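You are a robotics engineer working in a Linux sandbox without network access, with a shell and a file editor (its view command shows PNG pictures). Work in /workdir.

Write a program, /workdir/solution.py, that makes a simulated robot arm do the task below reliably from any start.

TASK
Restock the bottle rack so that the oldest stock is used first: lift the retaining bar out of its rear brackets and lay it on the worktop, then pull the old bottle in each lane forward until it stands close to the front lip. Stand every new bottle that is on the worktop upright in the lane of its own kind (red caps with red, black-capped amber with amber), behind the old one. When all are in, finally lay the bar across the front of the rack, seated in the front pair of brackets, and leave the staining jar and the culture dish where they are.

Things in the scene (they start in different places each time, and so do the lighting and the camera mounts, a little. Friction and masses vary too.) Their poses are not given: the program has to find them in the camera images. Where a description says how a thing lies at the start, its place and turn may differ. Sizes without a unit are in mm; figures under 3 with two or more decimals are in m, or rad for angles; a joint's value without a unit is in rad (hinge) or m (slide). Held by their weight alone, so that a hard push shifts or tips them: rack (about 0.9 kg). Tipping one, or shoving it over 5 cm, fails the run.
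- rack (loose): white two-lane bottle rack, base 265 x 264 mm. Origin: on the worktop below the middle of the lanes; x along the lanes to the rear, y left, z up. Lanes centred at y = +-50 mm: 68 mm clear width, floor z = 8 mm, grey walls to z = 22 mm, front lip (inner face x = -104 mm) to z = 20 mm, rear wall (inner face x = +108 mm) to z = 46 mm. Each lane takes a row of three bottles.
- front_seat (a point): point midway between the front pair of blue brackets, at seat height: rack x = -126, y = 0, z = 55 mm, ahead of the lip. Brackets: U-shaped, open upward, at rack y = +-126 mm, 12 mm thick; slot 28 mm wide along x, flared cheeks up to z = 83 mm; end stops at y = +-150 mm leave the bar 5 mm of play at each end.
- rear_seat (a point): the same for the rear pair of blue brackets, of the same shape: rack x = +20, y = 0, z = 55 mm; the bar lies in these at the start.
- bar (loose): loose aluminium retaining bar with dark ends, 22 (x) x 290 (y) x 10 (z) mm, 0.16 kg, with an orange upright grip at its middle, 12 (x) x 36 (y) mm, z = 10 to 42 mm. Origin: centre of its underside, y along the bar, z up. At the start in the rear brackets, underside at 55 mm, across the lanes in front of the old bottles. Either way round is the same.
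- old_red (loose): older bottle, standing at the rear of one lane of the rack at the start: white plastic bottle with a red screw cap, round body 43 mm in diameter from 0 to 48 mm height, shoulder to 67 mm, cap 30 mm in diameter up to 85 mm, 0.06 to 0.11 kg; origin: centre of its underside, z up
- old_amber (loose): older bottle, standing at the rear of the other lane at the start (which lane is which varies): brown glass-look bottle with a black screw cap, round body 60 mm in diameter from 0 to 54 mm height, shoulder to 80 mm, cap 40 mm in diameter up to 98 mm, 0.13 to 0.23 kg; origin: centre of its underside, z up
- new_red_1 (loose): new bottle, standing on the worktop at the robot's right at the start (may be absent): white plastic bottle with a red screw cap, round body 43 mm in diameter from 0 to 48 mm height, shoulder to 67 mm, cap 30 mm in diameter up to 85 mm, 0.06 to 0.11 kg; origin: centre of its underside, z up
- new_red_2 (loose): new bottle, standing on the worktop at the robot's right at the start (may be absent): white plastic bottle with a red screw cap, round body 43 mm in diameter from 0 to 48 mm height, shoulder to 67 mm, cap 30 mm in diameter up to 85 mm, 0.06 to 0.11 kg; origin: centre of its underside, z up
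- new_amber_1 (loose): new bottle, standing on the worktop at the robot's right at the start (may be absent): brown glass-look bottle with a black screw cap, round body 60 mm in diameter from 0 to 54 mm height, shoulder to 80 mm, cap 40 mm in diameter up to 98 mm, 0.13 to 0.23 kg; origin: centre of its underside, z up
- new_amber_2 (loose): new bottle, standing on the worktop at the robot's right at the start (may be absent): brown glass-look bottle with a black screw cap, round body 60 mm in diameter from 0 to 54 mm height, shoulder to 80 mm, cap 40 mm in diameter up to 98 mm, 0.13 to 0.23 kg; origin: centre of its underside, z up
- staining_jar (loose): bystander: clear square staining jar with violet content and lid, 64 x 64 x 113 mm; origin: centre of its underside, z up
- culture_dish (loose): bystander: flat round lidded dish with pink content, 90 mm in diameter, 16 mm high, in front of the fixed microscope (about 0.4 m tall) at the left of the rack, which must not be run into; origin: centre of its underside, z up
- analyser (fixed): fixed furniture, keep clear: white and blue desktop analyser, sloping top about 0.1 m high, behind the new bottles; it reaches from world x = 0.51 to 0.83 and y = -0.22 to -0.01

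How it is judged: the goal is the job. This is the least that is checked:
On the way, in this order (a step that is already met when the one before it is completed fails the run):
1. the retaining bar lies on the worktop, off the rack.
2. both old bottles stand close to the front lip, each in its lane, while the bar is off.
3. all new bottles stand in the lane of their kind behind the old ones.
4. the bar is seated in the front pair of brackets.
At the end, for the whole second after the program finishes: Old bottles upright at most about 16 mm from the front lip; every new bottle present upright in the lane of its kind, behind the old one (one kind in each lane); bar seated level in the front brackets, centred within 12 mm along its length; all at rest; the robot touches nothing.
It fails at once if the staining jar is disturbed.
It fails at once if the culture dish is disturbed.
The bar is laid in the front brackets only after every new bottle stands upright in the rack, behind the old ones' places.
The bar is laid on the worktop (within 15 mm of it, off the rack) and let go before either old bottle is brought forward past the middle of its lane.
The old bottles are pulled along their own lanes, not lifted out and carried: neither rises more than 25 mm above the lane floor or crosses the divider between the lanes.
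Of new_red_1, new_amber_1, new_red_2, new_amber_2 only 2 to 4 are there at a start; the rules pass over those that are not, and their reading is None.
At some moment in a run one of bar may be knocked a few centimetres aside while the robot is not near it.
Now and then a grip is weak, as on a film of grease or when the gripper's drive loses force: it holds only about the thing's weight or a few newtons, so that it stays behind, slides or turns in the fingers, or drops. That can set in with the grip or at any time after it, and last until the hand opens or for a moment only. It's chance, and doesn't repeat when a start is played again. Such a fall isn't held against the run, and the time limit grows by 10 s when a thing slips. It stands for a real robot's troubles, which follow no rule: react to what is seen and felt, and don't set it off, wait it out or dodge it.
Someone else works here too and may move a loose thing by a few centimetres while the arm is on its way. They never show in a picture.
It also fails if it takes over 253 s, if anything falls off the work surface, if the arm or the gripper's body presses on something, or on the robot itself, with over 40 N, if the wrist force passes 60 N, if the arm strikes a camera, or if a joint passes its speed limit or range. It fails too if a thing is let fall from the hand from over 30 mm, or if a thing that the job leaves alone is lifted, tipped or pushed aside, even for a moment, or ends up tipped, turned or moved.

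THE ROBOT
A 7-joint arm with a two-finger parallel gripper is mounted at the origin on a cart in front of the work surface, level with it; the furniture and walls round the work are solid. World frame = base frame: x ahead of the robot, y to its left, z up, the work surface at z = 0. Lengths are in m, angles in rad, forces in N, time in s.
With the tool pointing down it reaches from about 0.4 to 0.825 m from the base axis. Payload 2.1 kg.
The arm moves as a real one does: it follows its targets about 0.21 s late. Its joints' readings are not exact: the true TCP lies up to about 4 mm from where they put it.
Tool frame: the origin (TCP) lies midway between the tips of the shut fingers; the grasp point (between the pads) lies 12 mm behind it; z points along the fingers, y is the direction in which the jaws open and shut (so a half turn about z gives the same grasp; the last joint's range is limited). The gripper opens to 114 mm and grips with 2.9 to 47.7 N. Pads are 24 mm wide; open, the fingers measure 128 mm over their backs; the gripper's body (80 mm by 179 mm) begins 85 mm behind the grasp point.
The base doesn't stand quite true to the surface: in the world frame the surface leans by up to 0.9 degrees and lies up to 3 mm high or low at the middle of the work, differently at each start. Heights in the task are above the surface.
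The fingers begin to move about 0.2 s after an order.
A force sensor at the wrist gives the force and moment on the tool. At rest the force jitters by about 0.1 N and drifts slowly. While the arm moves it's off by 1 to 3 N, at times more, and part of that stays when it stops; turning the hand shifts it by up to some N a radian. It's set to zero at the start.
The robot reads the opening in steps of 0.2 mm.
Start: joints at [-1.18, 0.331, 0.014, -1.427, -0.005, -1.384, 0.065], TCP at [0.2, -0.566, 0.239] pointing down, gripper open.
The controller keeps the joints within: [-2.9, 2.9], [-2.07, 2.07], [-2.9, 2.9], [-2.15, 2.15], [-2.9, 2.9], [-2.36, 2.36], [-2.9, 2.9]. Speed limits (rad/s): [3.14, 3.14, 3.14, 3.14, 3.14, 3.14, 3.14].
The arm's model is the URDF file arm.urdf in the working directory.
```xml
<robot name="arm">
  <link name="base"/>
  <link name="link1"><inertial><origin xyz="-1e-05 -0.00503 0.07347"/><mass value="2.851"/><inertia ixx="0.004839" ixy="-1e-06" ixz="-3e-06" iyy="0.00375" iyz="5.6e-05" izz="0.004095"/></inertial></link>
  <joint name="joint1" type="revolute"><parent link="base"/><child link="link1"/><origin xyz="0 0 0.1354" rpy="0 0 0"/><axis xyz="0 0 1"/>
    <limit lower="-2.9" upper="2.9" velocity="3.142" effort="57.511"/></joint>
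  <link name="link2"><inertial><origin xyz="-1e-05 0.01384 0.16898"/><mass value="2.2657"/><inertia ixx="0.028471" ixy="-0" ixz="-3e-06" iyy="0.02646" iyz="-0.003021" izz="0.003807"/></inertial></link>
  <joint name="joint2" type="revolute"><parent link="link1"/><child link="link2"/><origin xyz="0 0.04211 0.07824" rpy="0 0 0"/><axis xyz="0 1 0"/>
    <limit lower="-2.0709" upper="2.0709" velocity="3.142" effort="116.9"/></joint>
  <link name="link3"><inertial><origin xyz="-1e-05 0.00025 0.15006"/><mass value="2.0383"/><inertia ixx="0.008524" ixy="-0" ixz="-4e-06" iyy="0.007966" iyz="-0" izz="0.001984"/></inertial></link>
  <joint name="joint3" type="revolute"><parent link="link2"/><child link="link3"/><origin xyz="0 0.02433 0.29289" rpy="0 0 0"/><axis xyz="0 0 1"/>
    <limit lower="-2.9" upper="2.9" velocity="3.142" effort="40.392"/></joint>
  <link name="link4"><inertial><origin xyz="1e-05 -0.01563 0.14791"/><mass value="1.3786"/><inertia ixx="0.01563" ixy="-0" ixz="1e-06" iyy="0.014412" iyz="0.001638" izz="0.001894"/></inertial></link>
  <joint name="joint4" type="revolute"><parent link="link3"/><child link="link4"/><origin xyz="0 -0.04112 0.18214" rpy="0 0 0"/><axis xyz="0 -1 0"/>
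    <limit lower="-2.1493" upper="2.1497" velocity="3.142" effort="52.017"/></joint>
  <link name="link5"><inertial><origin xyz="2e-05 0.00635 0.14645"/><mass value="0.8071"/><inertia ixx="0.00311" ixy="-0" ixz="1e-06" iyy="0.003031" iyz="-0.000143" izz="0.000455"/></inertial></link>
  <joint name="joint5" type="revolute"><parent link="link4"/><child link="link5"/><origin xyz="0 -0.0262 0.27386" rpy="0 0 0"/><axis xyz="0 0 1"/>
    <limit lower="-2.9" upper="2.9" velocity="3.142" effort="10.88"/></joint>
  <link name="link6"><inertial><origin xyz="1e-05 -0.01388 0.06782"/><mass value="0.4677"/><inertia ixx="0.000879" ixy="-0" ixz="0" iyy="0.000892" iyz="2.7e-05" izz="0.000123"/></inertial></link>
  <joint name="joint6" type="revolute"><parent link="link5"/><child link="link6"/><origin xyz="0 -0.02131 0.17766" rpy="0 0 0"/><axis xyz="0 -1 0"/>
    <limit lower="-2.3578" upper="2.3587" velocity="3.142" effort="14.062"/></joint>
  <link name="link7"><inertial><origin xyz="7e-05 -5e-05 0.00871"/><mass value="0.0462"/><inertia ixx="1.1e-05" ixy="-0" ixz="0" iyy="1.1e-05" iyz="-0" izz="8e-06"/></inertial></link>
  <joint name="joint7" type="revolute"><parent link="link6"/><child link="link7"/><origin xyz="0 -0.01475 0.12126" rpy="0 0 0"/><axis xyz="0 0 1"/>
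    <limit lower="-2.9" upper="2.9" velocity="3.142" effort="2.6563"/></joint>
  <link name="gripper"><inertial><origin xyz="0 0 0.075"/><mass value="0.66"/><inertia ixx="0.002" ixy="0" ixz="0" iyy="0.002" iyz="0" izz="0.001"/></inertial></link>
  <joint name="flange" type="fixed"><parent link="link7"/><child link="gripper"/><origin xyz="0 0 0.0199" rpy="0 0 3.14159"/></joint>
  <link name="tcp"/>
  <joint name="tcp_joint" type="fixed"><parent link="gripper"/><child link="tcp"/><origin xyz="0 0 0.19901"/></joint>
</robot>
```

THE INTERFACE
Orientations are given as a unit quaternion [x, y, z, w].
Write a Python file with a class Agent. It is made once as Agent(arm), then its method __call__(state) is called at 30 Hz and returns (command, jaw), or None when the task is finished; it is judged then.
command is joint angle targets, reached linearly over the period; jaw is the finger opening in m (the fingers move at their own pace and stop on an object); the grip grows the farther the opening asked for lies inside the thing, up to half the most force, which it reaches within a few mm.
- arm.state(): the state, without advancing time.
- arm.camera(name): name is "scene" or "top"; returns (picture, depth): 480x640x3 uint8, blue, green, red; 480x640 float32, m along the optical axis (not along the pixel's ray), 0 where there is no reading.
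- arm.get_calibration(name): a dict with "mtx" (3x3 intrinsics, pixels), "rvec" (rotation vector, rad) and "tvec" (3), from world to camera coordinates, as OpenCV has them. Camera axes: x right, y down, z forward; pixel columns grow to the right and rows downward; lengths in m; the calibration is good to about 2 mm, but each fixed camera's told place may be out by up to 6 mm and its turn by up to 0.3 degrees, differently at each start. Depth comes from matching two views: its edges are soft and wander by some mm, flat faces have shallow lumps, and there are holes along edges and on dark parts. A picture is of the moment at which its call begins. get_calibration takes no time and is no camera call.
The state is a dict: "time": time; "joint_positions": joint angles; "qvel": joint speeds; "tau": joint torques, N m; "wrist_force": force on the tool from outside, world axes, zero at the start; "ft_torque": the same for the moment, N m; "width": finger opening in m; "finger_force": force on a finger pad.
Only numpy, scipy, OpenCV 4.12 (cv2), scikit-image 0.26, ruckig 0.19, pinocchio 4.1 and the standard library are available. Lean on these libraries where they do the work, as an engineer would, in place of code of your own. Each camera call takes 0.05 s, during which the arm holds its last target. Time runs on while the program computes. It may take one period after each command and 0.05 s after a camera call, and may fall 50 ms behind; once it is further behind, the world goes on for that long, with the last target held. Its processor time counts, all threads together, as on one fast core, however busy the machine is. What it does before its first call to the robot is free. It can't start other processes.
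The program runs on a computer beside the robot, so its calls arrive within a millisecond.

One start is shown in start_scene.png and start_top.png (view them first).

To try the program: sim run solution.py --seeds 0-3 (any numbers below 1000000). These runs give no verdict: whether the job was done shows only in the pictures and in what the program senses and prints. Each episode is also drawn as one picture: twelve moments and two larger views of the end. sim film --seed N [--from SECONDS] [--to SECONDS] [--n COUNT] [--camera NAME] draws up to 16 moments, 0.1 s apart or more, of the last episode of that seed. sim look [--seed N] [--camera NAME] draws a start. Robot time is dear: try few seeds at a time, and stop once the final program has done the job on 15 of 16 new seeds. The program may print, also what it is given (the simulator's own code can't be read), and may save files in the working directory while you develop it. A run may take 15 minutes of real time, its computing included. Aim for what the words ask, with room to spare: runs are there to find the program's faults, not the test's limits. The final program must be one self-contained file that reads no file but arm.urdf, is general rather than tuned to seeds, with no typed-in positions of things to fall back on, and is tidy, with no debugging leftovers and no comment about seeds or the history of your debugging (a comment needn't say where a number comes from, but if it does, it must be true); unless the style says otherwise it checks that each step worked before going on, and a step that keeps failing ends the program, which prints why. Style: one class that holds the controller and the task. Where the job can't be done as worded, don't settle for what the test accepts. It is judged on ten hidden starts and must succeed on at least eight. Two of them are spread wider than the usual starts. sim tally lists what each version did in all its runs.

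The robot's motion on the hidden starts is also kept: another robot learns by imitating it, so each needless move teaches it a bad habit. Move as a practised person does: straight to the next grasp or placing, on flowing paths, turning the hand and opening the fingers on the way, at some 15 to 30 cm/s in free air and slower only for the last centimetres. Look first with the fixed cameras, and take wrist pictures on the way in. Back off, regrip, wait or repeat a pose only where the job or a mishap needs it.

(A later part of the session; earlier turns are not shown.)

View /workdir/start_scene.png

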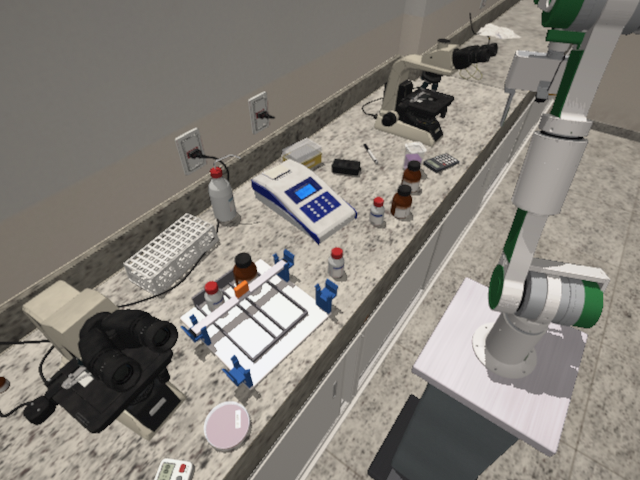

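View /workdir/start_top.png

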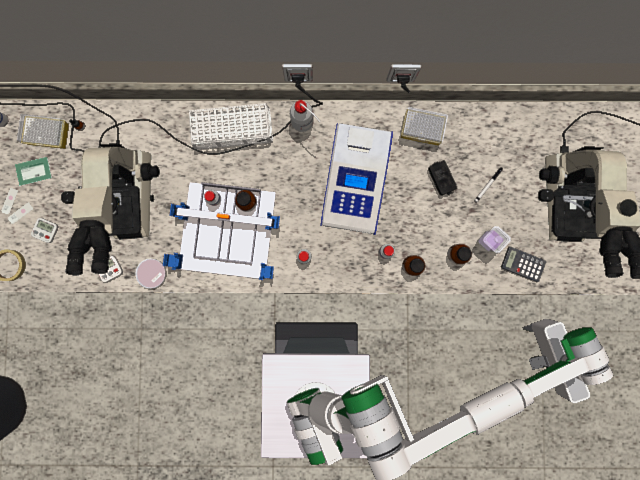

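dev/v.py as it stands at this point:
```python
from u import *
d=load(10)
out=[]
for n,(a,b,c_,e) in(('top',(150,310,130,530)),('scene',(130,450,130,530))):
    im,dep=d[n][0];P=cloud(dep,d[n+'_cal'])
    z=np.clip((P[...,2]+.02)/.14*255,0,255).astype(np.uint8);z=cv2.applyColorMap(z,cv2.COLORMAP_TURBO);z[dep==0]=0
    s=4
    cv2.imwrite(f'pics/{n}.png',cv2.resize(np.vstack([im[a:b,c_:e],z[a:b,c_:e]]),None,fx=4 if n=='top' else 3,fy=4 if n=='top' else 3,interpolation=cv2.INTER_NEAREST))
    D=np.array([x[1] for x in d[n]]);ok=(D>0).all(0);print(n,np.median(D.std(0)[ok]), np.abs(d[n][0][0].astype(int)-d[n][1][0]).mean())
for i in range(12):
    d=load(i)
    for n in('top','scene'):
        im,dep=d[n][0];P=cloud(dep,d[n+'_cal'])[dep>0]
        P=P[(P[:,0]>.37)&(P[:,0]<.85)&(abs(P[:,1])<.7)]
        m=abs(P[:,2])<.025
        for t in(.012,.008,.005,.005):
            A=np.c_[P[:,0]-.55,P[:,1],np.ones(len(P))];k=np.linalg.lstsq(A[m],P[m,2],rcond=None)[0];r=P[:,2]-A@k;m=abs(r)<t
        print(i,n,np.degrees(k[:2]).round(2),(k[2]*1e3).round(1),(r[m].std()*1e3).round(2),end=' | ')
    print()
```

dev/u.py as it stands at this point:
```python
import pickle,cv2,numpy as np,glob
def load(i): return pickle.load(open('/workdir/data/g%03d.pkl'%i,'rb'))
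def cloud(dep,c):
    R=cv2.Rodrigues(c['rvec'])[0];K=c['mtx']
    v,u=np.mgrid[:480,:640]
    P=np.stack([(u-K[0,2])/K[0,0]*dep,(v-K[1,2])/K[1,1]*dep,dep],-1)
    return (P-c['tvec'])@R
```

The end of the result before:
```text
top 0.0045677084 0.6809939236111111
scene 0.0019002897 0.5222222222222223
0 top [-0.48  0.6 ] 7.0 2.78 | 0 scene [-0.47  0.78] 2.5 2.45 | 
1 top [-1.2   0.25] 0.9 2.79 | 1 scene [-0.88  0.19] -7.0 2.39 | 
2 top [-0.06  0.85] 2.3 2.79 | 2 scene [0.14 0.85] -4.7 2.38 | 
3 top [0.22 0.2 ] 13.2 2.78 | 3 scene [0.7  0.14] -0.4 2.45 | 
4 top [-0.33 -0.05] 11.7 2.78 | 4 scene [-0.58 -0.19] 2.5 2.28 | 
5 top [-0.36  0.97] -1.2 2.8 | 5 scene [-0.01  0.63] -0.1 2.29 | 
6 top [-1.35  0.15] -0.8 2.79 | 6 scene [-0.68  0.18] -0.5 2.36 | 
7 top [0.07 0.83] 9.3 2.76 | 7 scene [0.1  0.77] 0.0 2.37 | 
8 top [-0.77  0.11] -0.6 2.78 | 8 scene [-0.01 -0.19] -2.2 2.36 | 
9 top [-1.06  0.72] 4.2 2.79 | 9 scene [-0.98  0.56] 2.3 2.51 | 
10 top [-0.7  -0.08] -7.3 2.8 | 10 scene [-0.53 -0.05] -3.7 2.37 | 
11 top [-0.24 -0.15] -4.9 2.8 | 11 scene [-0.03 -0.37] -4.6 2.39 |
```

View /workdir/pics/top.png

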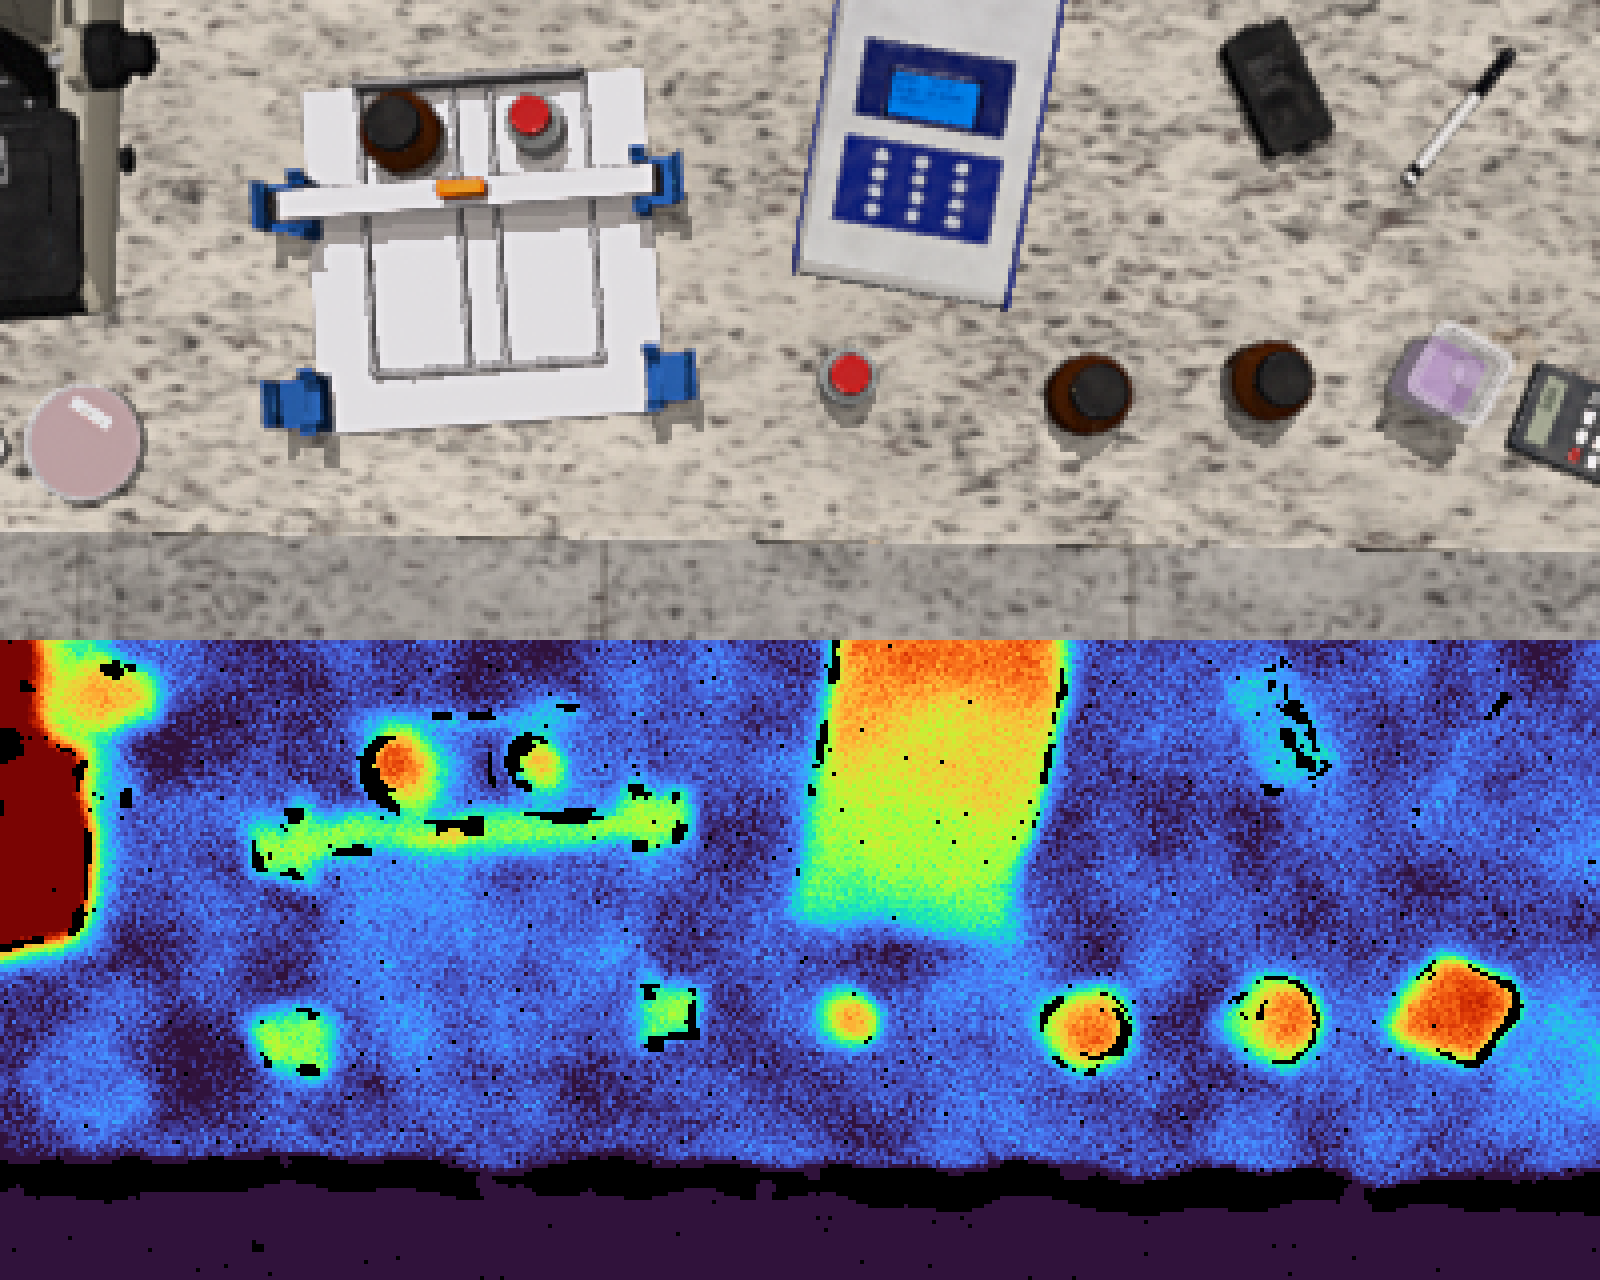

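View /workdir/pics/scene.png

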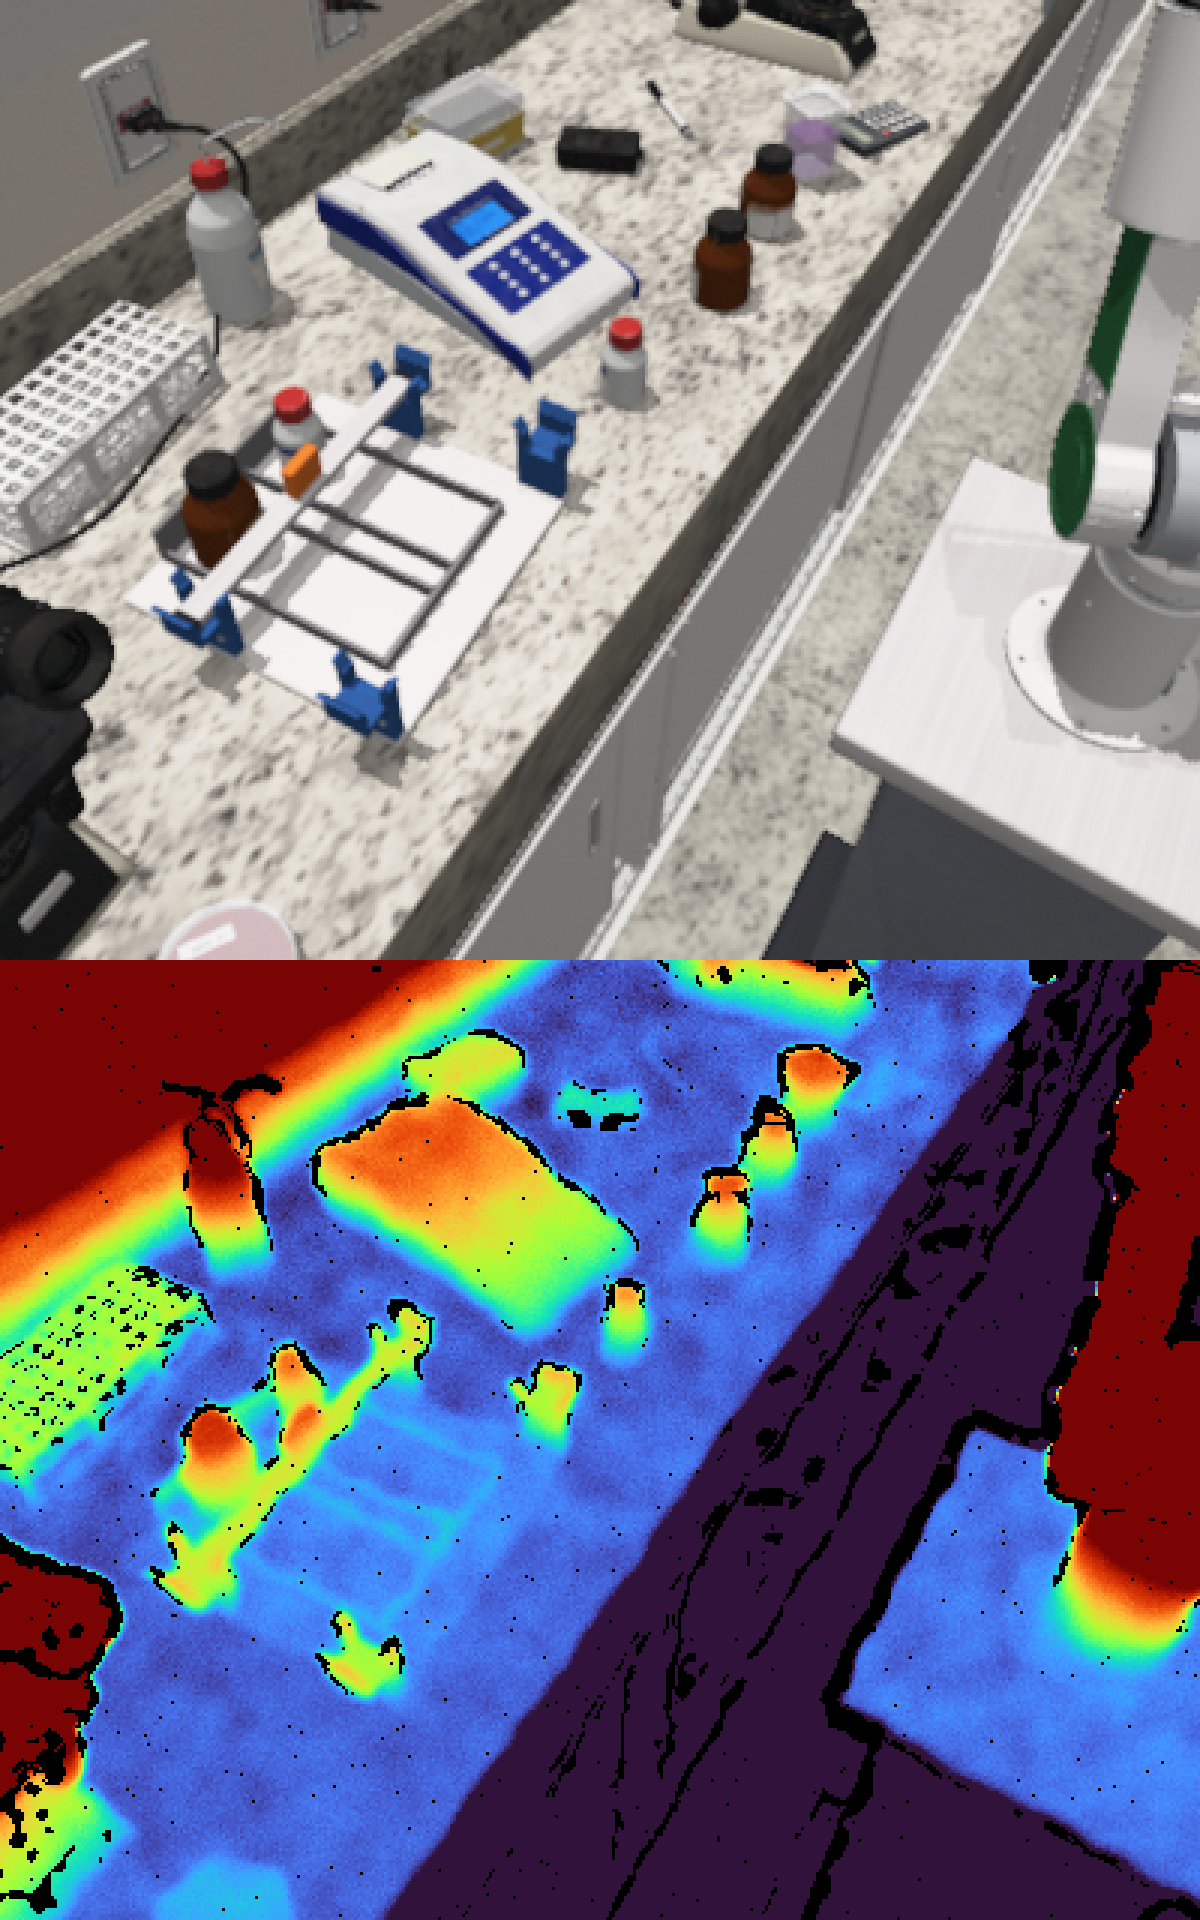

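```bash
cd /workdir; cat > dev/v.py <<'E'
from u import *
import matplotlib
E
python3 dev/v.py 2>&1 | tail -1; cat > dev/v.py <<'E'
from u import *
d=load(0)
res=.002
def grid(P): return ((1.0-P[...,0])/res).astype(int),((.9-P[...,1])/res).astype(int)
H=np.full((400,900),-.05,np.float32)
for n in('top','scene'):
    im,dep=d[n][0];P=cloud(dep,d[n+'_cal'])[dep>0];i,j=grid(P);ok=(i>=0)&(i<400)&(j>=0)&(j<900)
    np.maximum.at(H,(i[ok],j[ok]),P[ok,2])
H=cv2.dilate(H,np.ones((2,2)))
z=cv2.applyColorMap(np.clip((H+.02)/.42*255,0,255).astype(np.uint8),cv2.COLORMAP_TURBO)
c=d['top_cal'];X,Y=np.meshgrid(1-np.arange(400)*res,.9-np.arange(900)*res,indexing='ij')
uv=cv2.projectPoints(np.stack([X,Y,0*X],-1).reshape(-1,3),c['rvec'],c['tvec'],c['mtx'],None)[0].reshape(400,900,2).astype(np.float32)
o=cv2.remap(d['top'][0][0],uv,None,cv2.INTER_LINEAR)
for a in(z,o):
  for k in range(0,900,50): a[::4,k]=255; cv2.putText(a,'%.1f'%(.9-k*res),(k,10),0,.35,(255,255,255))
  for k in range(0,400,50): a[k,::4]=255; cv2.putText(a,'%.1f'%(1-k*res),(0,k),0,.35,(255,255,255))
cv2.imwrite('pics/h.png',cv2.resize(np.vstack([o,z]),None,fx=2,fy=2))
E
python3 dev/v.py
cat > dev/fly.py <<'E'
import numpy as np, pickle, os, pinocchio as pin
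from scipy.spatial.transform import Rotation as Rot
class Agent:
    def __init__(s, arm):
        s.arm=arm; s.m=pin.buildModelFromUrdf('arm.urdf'); s.d=s.m.createData(); s.f=s.m.getFrameId('tcp'); s.g=None; s.log=[]; s.shots=[]
    def fk(s,q):
        pin.framesForwardKinematics(s.m,s.d,q); return s.d.oMf[s.f].copy()
    def ik(s,p):
        R=Rot.from_euler('z',p[3]).as_matrix()@np.diag([1,-1,-1.]); q=s.q.copy()
        for _ in range(4):
            T=s.fk(q); e=np.r_[p[:3]-T.translation,pin.log3(R@T.rotation.T)]
            J=pin.computeFrameJacobian(s.m,s.d,q,s.f,pin.LOCAL_WORLD_ALIGNED)
            J=np.vstack([J,np.eye(7)[2]]);e=np.r_[e,-.05*q[2]]
            q+=np.linalg.solve(J,e)
        return q
    def shot(s):
        s.shots.append(dict(st=s.st,top=s.arm.camera('top'),scene=s.arm.camera('scene')))
    def run(s):
        s.q=s.st['joint_positions'].copy();T=s.fk(s.q);y0=np.arctan2(T.rotation[1,0],T.rotation[0,0]);p=np.r_[T.translation,y0];print(p,T.rotation)
        s.shot()
        base=0 if abs(y0)<1.57 else np.pi*np.sign(y0)
        base=round((y0+1.2)/np.pi)*np.pi
        for g,w,T in(([.44,-.25,.15,base],.09,2.),([.45,0,.15,base-np.pi/2],.09,2.),([.55,.25,.135,base-np.pi/2],.04,2.),([.6,.25,.135,base],.09,1.5)):
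            g=np.array(g);s.w=w
            for k in range(int(T*30)+20):
                u=min(1,k/(T*30));u=u**3*(10-15*u+6*u*u);s.q=s.ik(p+(g-p)*u);yield
            p=g;s.shot();print(s.q)
        pickle.dump(dict(log=s.log,shots=s.shots,cal={n:s.arm.get_calibration(n) for n in('top','scene')}),open('/workdir/data/fly%d.pkl'%len(os.listdir('/workdir/data')),'wb'))
    def __call__(s,st):
        s.st=st
        if s.g is None: s.g=s.run(); s.w=.114
        try: next(s.g)
        except StopIteration: return None
        s.log.append((st,s.q.copy(),s.w))
        return s.q,s.w
E
sim run dev/fly.py --seeds 10; ls data pics
```

View /workdir/pics/h.png

```text
ModuleNotFoundError: No module named 'matplotlib'
seed 10: ran (11.97 s)
  peaks (forces smoothed over 0.04 s; joint_speed as a share of its limit): {'wrist_N': 0.7, 'joint_speed': 0.61}
  printed:
    [ 0.20177817 -0.56356422  0.23638646 -1.22901745] [[ 0.33516147 -0.9421534   0.0037089 ]
     [-0.94215392 -0.33514153  0.00511329]
     [-0.0035745  -0.00520814 -0.99998005]]
    [-4.43635331e-01  2.00576516e-01  1.27394371e-09 -1.80205052e+00
     -2.79468219e-10 -1.13896562e+00 -4.43632677e-01]
    [ 8.21813634e-02  8.85905094e-02  9.47772125e-17 -1.93279989e+00
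      2.52414990e-18 -1.12020225e+00  1.65298034e+00]
    [ 4.87809178e-01  4.04327979e-01  7.05111218e-24 -1.56494610e+00
      3.95166820e-17 -1.17231858e+00  2.05860816e+00]
    [ 4.51652525e-01  4.94517199e-01  1.13866245e-29 -1.43044412e+00
      3.76769213e-17 -1.21663133e+00  4.51655178e-01]
seed 10 drawn, picture: /workdir/pics/film_13_10.png
1 run
data:
fly12.pkl
g000.pkl
g001.pkl
g002.pkl
g003.pkl
g004.pkl
g005.pkl
g006.pkl
g007.pkl
g008.pkl
g009.pkl
g010.pkl
g011.pkl

pics:
all.png
film_13_10.png
h.png
scene.png
top.png
```

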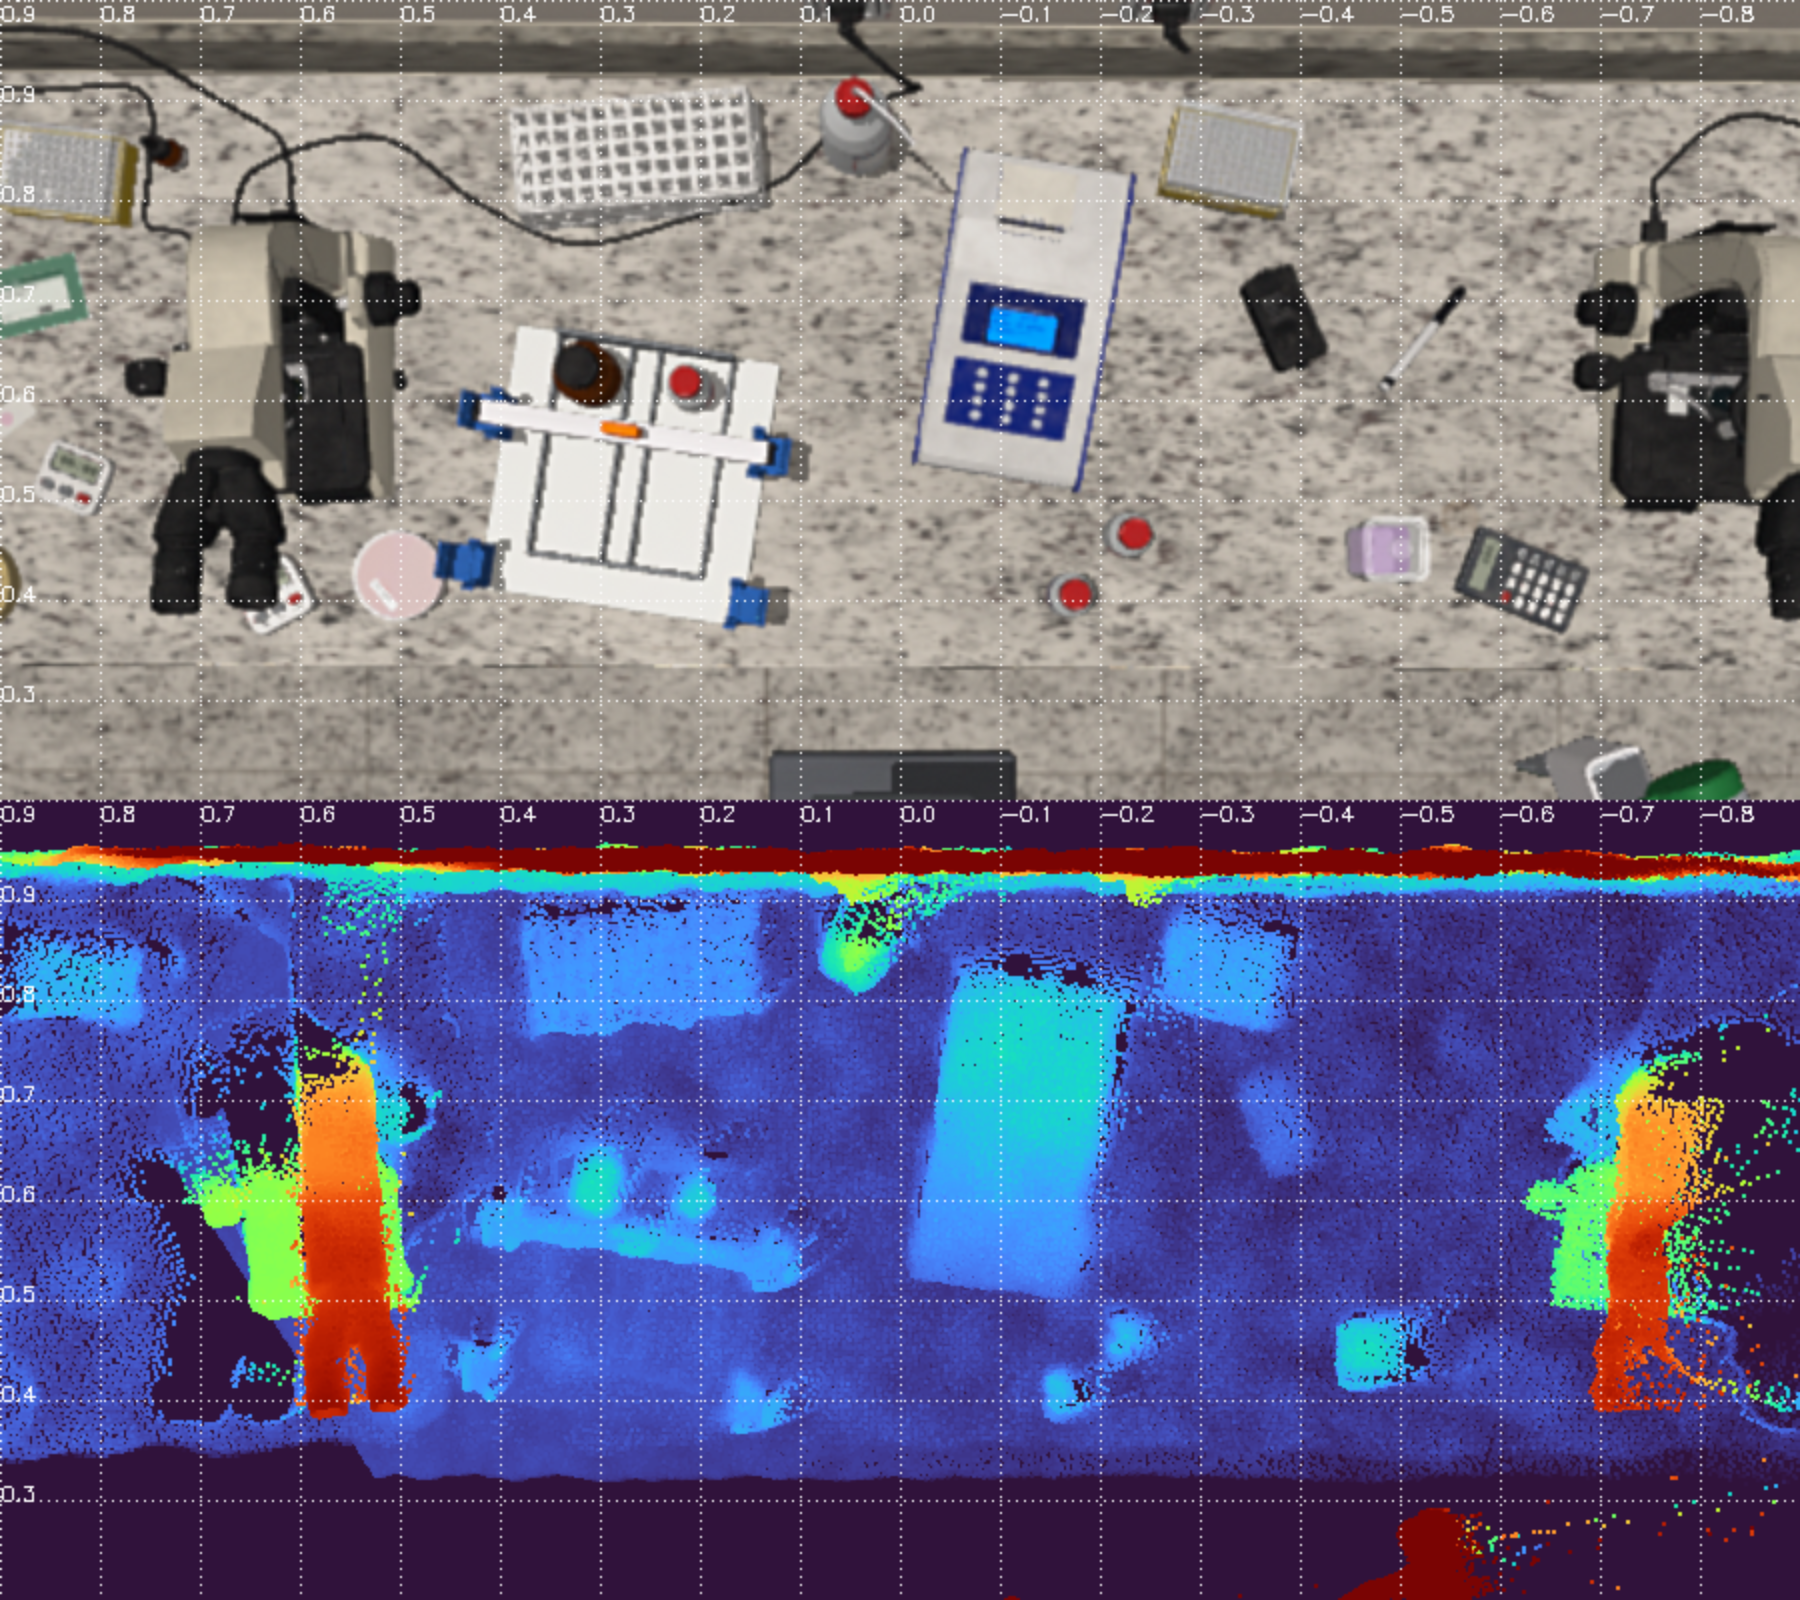

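```bash
cd /workdir; cat > dev/v.py <<'E'
from u import *
import pinocchio as pin
m=pin.buildModelFromUrdf('arm.urdf');dd=m.createData();f=m.getFrameId('tcp')
def fk(q): pin.framesForwardKinematics(m,dd,q);return dd.oMf[f].copy()
d=pickle.load(open('data/fly12.pkl','rb'))
rows=[]
for n in('scene','top'):
  row=[]
  for s in d['shots'][1:]:
    T=fk(s['st']['joint_positions']);c=d['cal'][n]
    pr=lambda P:cv2.projectPoints(np.array(P,float)@T.rotation.T+T.translation,c['rvec'],c['tvec'],c['mtx'],None)[0][:,0]
    u,v=pr([[0,0,-.07]])[0].astype(int);S=4
    im=cv2.copyMakeBorder(s[n][0],100,100,100,100,0)[v+100-80:v+100+80,u+100-60:u+100+60];im=cv2.resize(im,None,fx=S,fy=S,interpolation=cv2.INTER_CUBIC)
    w=s['st']['width']/2
    for p in pr([[0,w,0],[0,-w,0]]+[[a*.04,b*.0895,-.097] for a in(1,-1) for b in(1,-1)]):
        cv2.circle(im,tuple(((p-[u-60,v-80]+.5)*S).astype(int)),2,(0,0,255),-1)
    row.append(im)
  rows.append(np.hstack(row))
cv2.imwrite('pics/g.png',np.vstack(rows))
L=d['log'];t=np.array([l[0]['time'] for l in L]);Q=np.array([l[0]['joint_positions'] for l in L]);C=np.array([l[1] for l in L])
for k in range(0,len(L),6): print('%.2f'%t[k],((fk(Q[k]).translation-fk(C[k]).translation)*1e3).round(1),L[k][0]['wrist_force'].round(2),L[k][0]['ft_torque'].round(3),L[k][0]['width'],L[k][2])
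for lag in np.arange(.15,.3,.02): print(lag,np.std(np.interp(t-lag,t,C[:,0])-Q[:,0]))
E
python3 dev/v.py
```

View /workdir/pics/g.png

View /workdir/pics/film_13_10.png

```text
0.00 [-0.  0. -0.] [0. 0. 0.] [ 0.009 -0.009  0.007] 0.113471 0.09
0.30 [-1.7 -2.8  1.1] [-0.3   0.09  0.17] [-0.006 -0.005 -0.006] 0.113471 0.09
0.50 [-11.6 -15.2   4.2] [-0.26 -0.47  0.98] [-0.01   0.016  0.001] 0.093433 0.09
0.70 [-25.8 -34.8   9.3] [ 0.67 -0.27 -0.72] [-0.009  0.033  0.005] 0.089938 0.09
0.90 [-38.9 -52.9  14.6] [-0.56  0.36 -0.24] [-0.012  0.003 -0.015] 0.089938 0.09
1.10 [-47.1 -65.1  18.1] [ 0.52 -0.65 -0.51] [ 0.004  0.013 -0.005] 0.089938 0.09
1.30 [-48.2 -67.5  18.9] [ 1.84 -0.46  1.05] [ 0.01  -0.006  0.02 ] 0.089938 0.09
1.50 [-42.3 -58.   16.8] [ 0.54 -1.44 -0.15] [0.012 0.    0.03 ] 0.089938 0.09
1.70 [-31.1 -40.8  13.1] [ 0.74 -1.27  1.23] [ 0.045 -0.001  0.047] 0.089938 0.09
1.90 [-17.  -20.6   9. ] [ 0.52  0.78 -1.  ] [ 0.073 -0.022  0.034] 0.089938 0.09
2.10 [-5.1 -5.2  3.8] [ 0.54 -0.61 -0.27] [ 0.049 -0.014  0.042] 0.089938 0.09
2.30 [-1.  -0.6  0.9] [ 0.19 -1.55 -0.06] [0.042 0.001 0.031] 0.089938 0.09
2.50 [-0.4 -0.2  0.2] [ 0.5  -1.12  0.13] [0.054 0.006 0.041] 0.089938 0.09
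2.70 [-0.3 -0.2  0. ] [ 0.48 -1.2   0.15] [0.037 0.019 0.044] 0.089938 0.09
3.00 [-0.1 -0.8 -0. ] [ 0.3  -1.12  0.03] [0.032 0.03  0.039] 0.089938 0.09
3.20 [-0.4 -8.  -0.4] [ 0.23 -1.62  0.19] [0.025 0.01  0.028] 0.089938 0.09
3.40 [ -2.2 -23.8  -1.8] [ 0.51 -1.67 -0.18] [-0.015  0.022  0.053] 0.089938 0.09
3.60 [ -1.9 -38.9  -1.8] [ 0.18 -1.47 -0.32] [ 0.01  -0.009  0.031] 0.089938 0.09
3.80 [ -1.9 -50.5  -1.7] [ 0.   -2.44  1.73] [-0.001  0.004  0.033] 0.089938 0.09
4.00 [ -1.6 -55.1  -1.5] [ 0.44  0.15 -0.52] [0.003 0.002 0.017] 0.089938 0.09
4.20 [ -1.2 -50.8  -1.4] [-0.36  0.88  0.28] [0.015 0.002 0.013] 0.089938 0.09
4.40 [ -1.1 -38.9  -1.4] [-0.56  0.53  0.28] [ 0.052 -0.004  0.011] 0.089938 0.09
4.60 [ -0.8 -23.8  -1.4] [ 0.98 -1.5  -0.38] [ 0.017  0.002 -0.008] 0.089938 0.09
4.80 [-0.5 -9.3 -1.4] [-0.15 -0.04  0.38] [ 0.018  0.016 -0.01 ] 0.089938 0.09
5.00 [-0.4 -2.  -1.3] [-0.45  0.21  0.06] [-0.014  0.026  0.004] 0.089938 0.09
5.20 [-0.3 -0.6 -0.6] [-0.45  0.26 -0.17] [-0.006  0.007  0.005] 0.089938 0.09
5.40 [-0.2 -0.5 -0.2] [-0.02  0.06 -0.16] [-0.011  0.01  -0.003] 0.089938 0.09
5.70 [-0.2 -0.5 -0.1] [-0.29  0.2  -0.2 ] [-0.006  0.004  0.008] 0.089938 0.04
5.90 [-2.1 -4.9  0.2] [-0.24  0.46 -0.17] [-0.015  0.023 -0.007] 0.085511 0.04
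6.10 [ -8.3 -17.6   1. ] [-1.07 -0.43 -0.01] [-0.031  0.034  0.01 ] 0.059881 0.04
6.30 [-13.7 -35.7   2.1] [-0.37 -0.77 -0.76] [-0.022  0.018  0.006] 0.040775 0.04
6.50 [-17.9 -46.6   2.9] [-0.51 -0.22  0.1 ] [-0.018 -0.003  0.013] 0.040076 0.04
6.70 [-20.6 -49.4   3.2] [ 1.   -0.41  0.48] [0.028 0.015 0.003] 0.040076 0.04
6.90 [-20.5 -48.6   3.2] [-0.85 -0.12  0.45] [0.003 0.005 0.007] 0.040076 0.04
7.10 [-17.5 -39.5   2.6] [-0.46  0.2  -0.89] [0.007 0.003 0.009] 0.040076 0.04
7.30 [-12.4 -24.7   1.5] [-0.25 -0.66 -0.51] [0.033 0.012 0.003] 0.040076 0.04
7.50 [-5.2 -9.2  0.6] [-0.28  0.74  0.64] [-0.005 -0.007  0.005] 0.040076 0.04
7.70 [-1.1 -1.6  0.1] [ 0.17 -0.11  0.13] [-0.015  0.004 -0.004] 0.040076 0.04
7.90 [-0.4 -0.6  0.1] [-0.15 -0.02 -0.42] [ 0.002  0.01  -0.   ] 0.040076 0.04
8.10 [-1.2 -1.   0.1] [-0.19  0.31  0.09] [-0.011  0.012  0.004] 0.040076 0.04
8.30 [-0.5 -0.4  0. ] [-0.02  0.33  0.29] [-0.006  0.026 -0.006] 0.040076 0.09
8.60 [-1.1 -0.1  0. ] [-0.14  0.25  0.38] [ 0.005  0.014 -0.025] 0.040076 0.09
8.80 [-5.1  0.5  0. ] [-0.81 -0.64 -0.9 ] [-0.018  0.003  0.002] 0.061279 0.09
9.00 [-10.6   1.7   0. ] [-0.9   0.79 -0.07] [0.004 0.007 0.002] 0.086909 0.09
9.20 [-14.1   2.    0. ] [-0.61 -0.03 -0.94] [-0.008 -0.002  0.009] 0.089938 0.09
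9.40 [-14.   2.   0.] [-1.14 -1.16  0.37] [0.011 0.004 0.01 ] 0.089938 0.09
9.60 [-10.4   2.   -0.1] [-0.29 -0.59  0.09] [ 0.019 -0.02   0.036] 0.089938 0.09
9.80 [-5.1  2.  -0.1] [-0.74 -2.02  0.42] [ 0.036 -0.005  0.035] 0.089938 0.09
10.00 [-1.5  2.  -0.1] [-0.64 -0.87 -0.48] [0.015 0.003 0.026] 0.089938 0.09
10.20 [-0.6  1.3 -0. ] [ 0.03 -1.09 -0.27] [0.027 0.001 0.034] 0.089938 0.09
10.40 [-0.1  0.4  0. ] [ 0.32 -0.81 -0.01] [0.009 0.001 0.027] 0.089938 0.09
0.15 0.01725305184585197
0.16999999999999998 0.013206067364300137
0.18999999999999997 0.009198075211701982
0.20999999999999996 0.005393617758387146
0.22999999999999995 0.0028035317023016137
0.24999999999999994 0.004533141133705645
0.2699999999999999 0.008231527810325122
0.2899999999999999 0.012195587479055005
```

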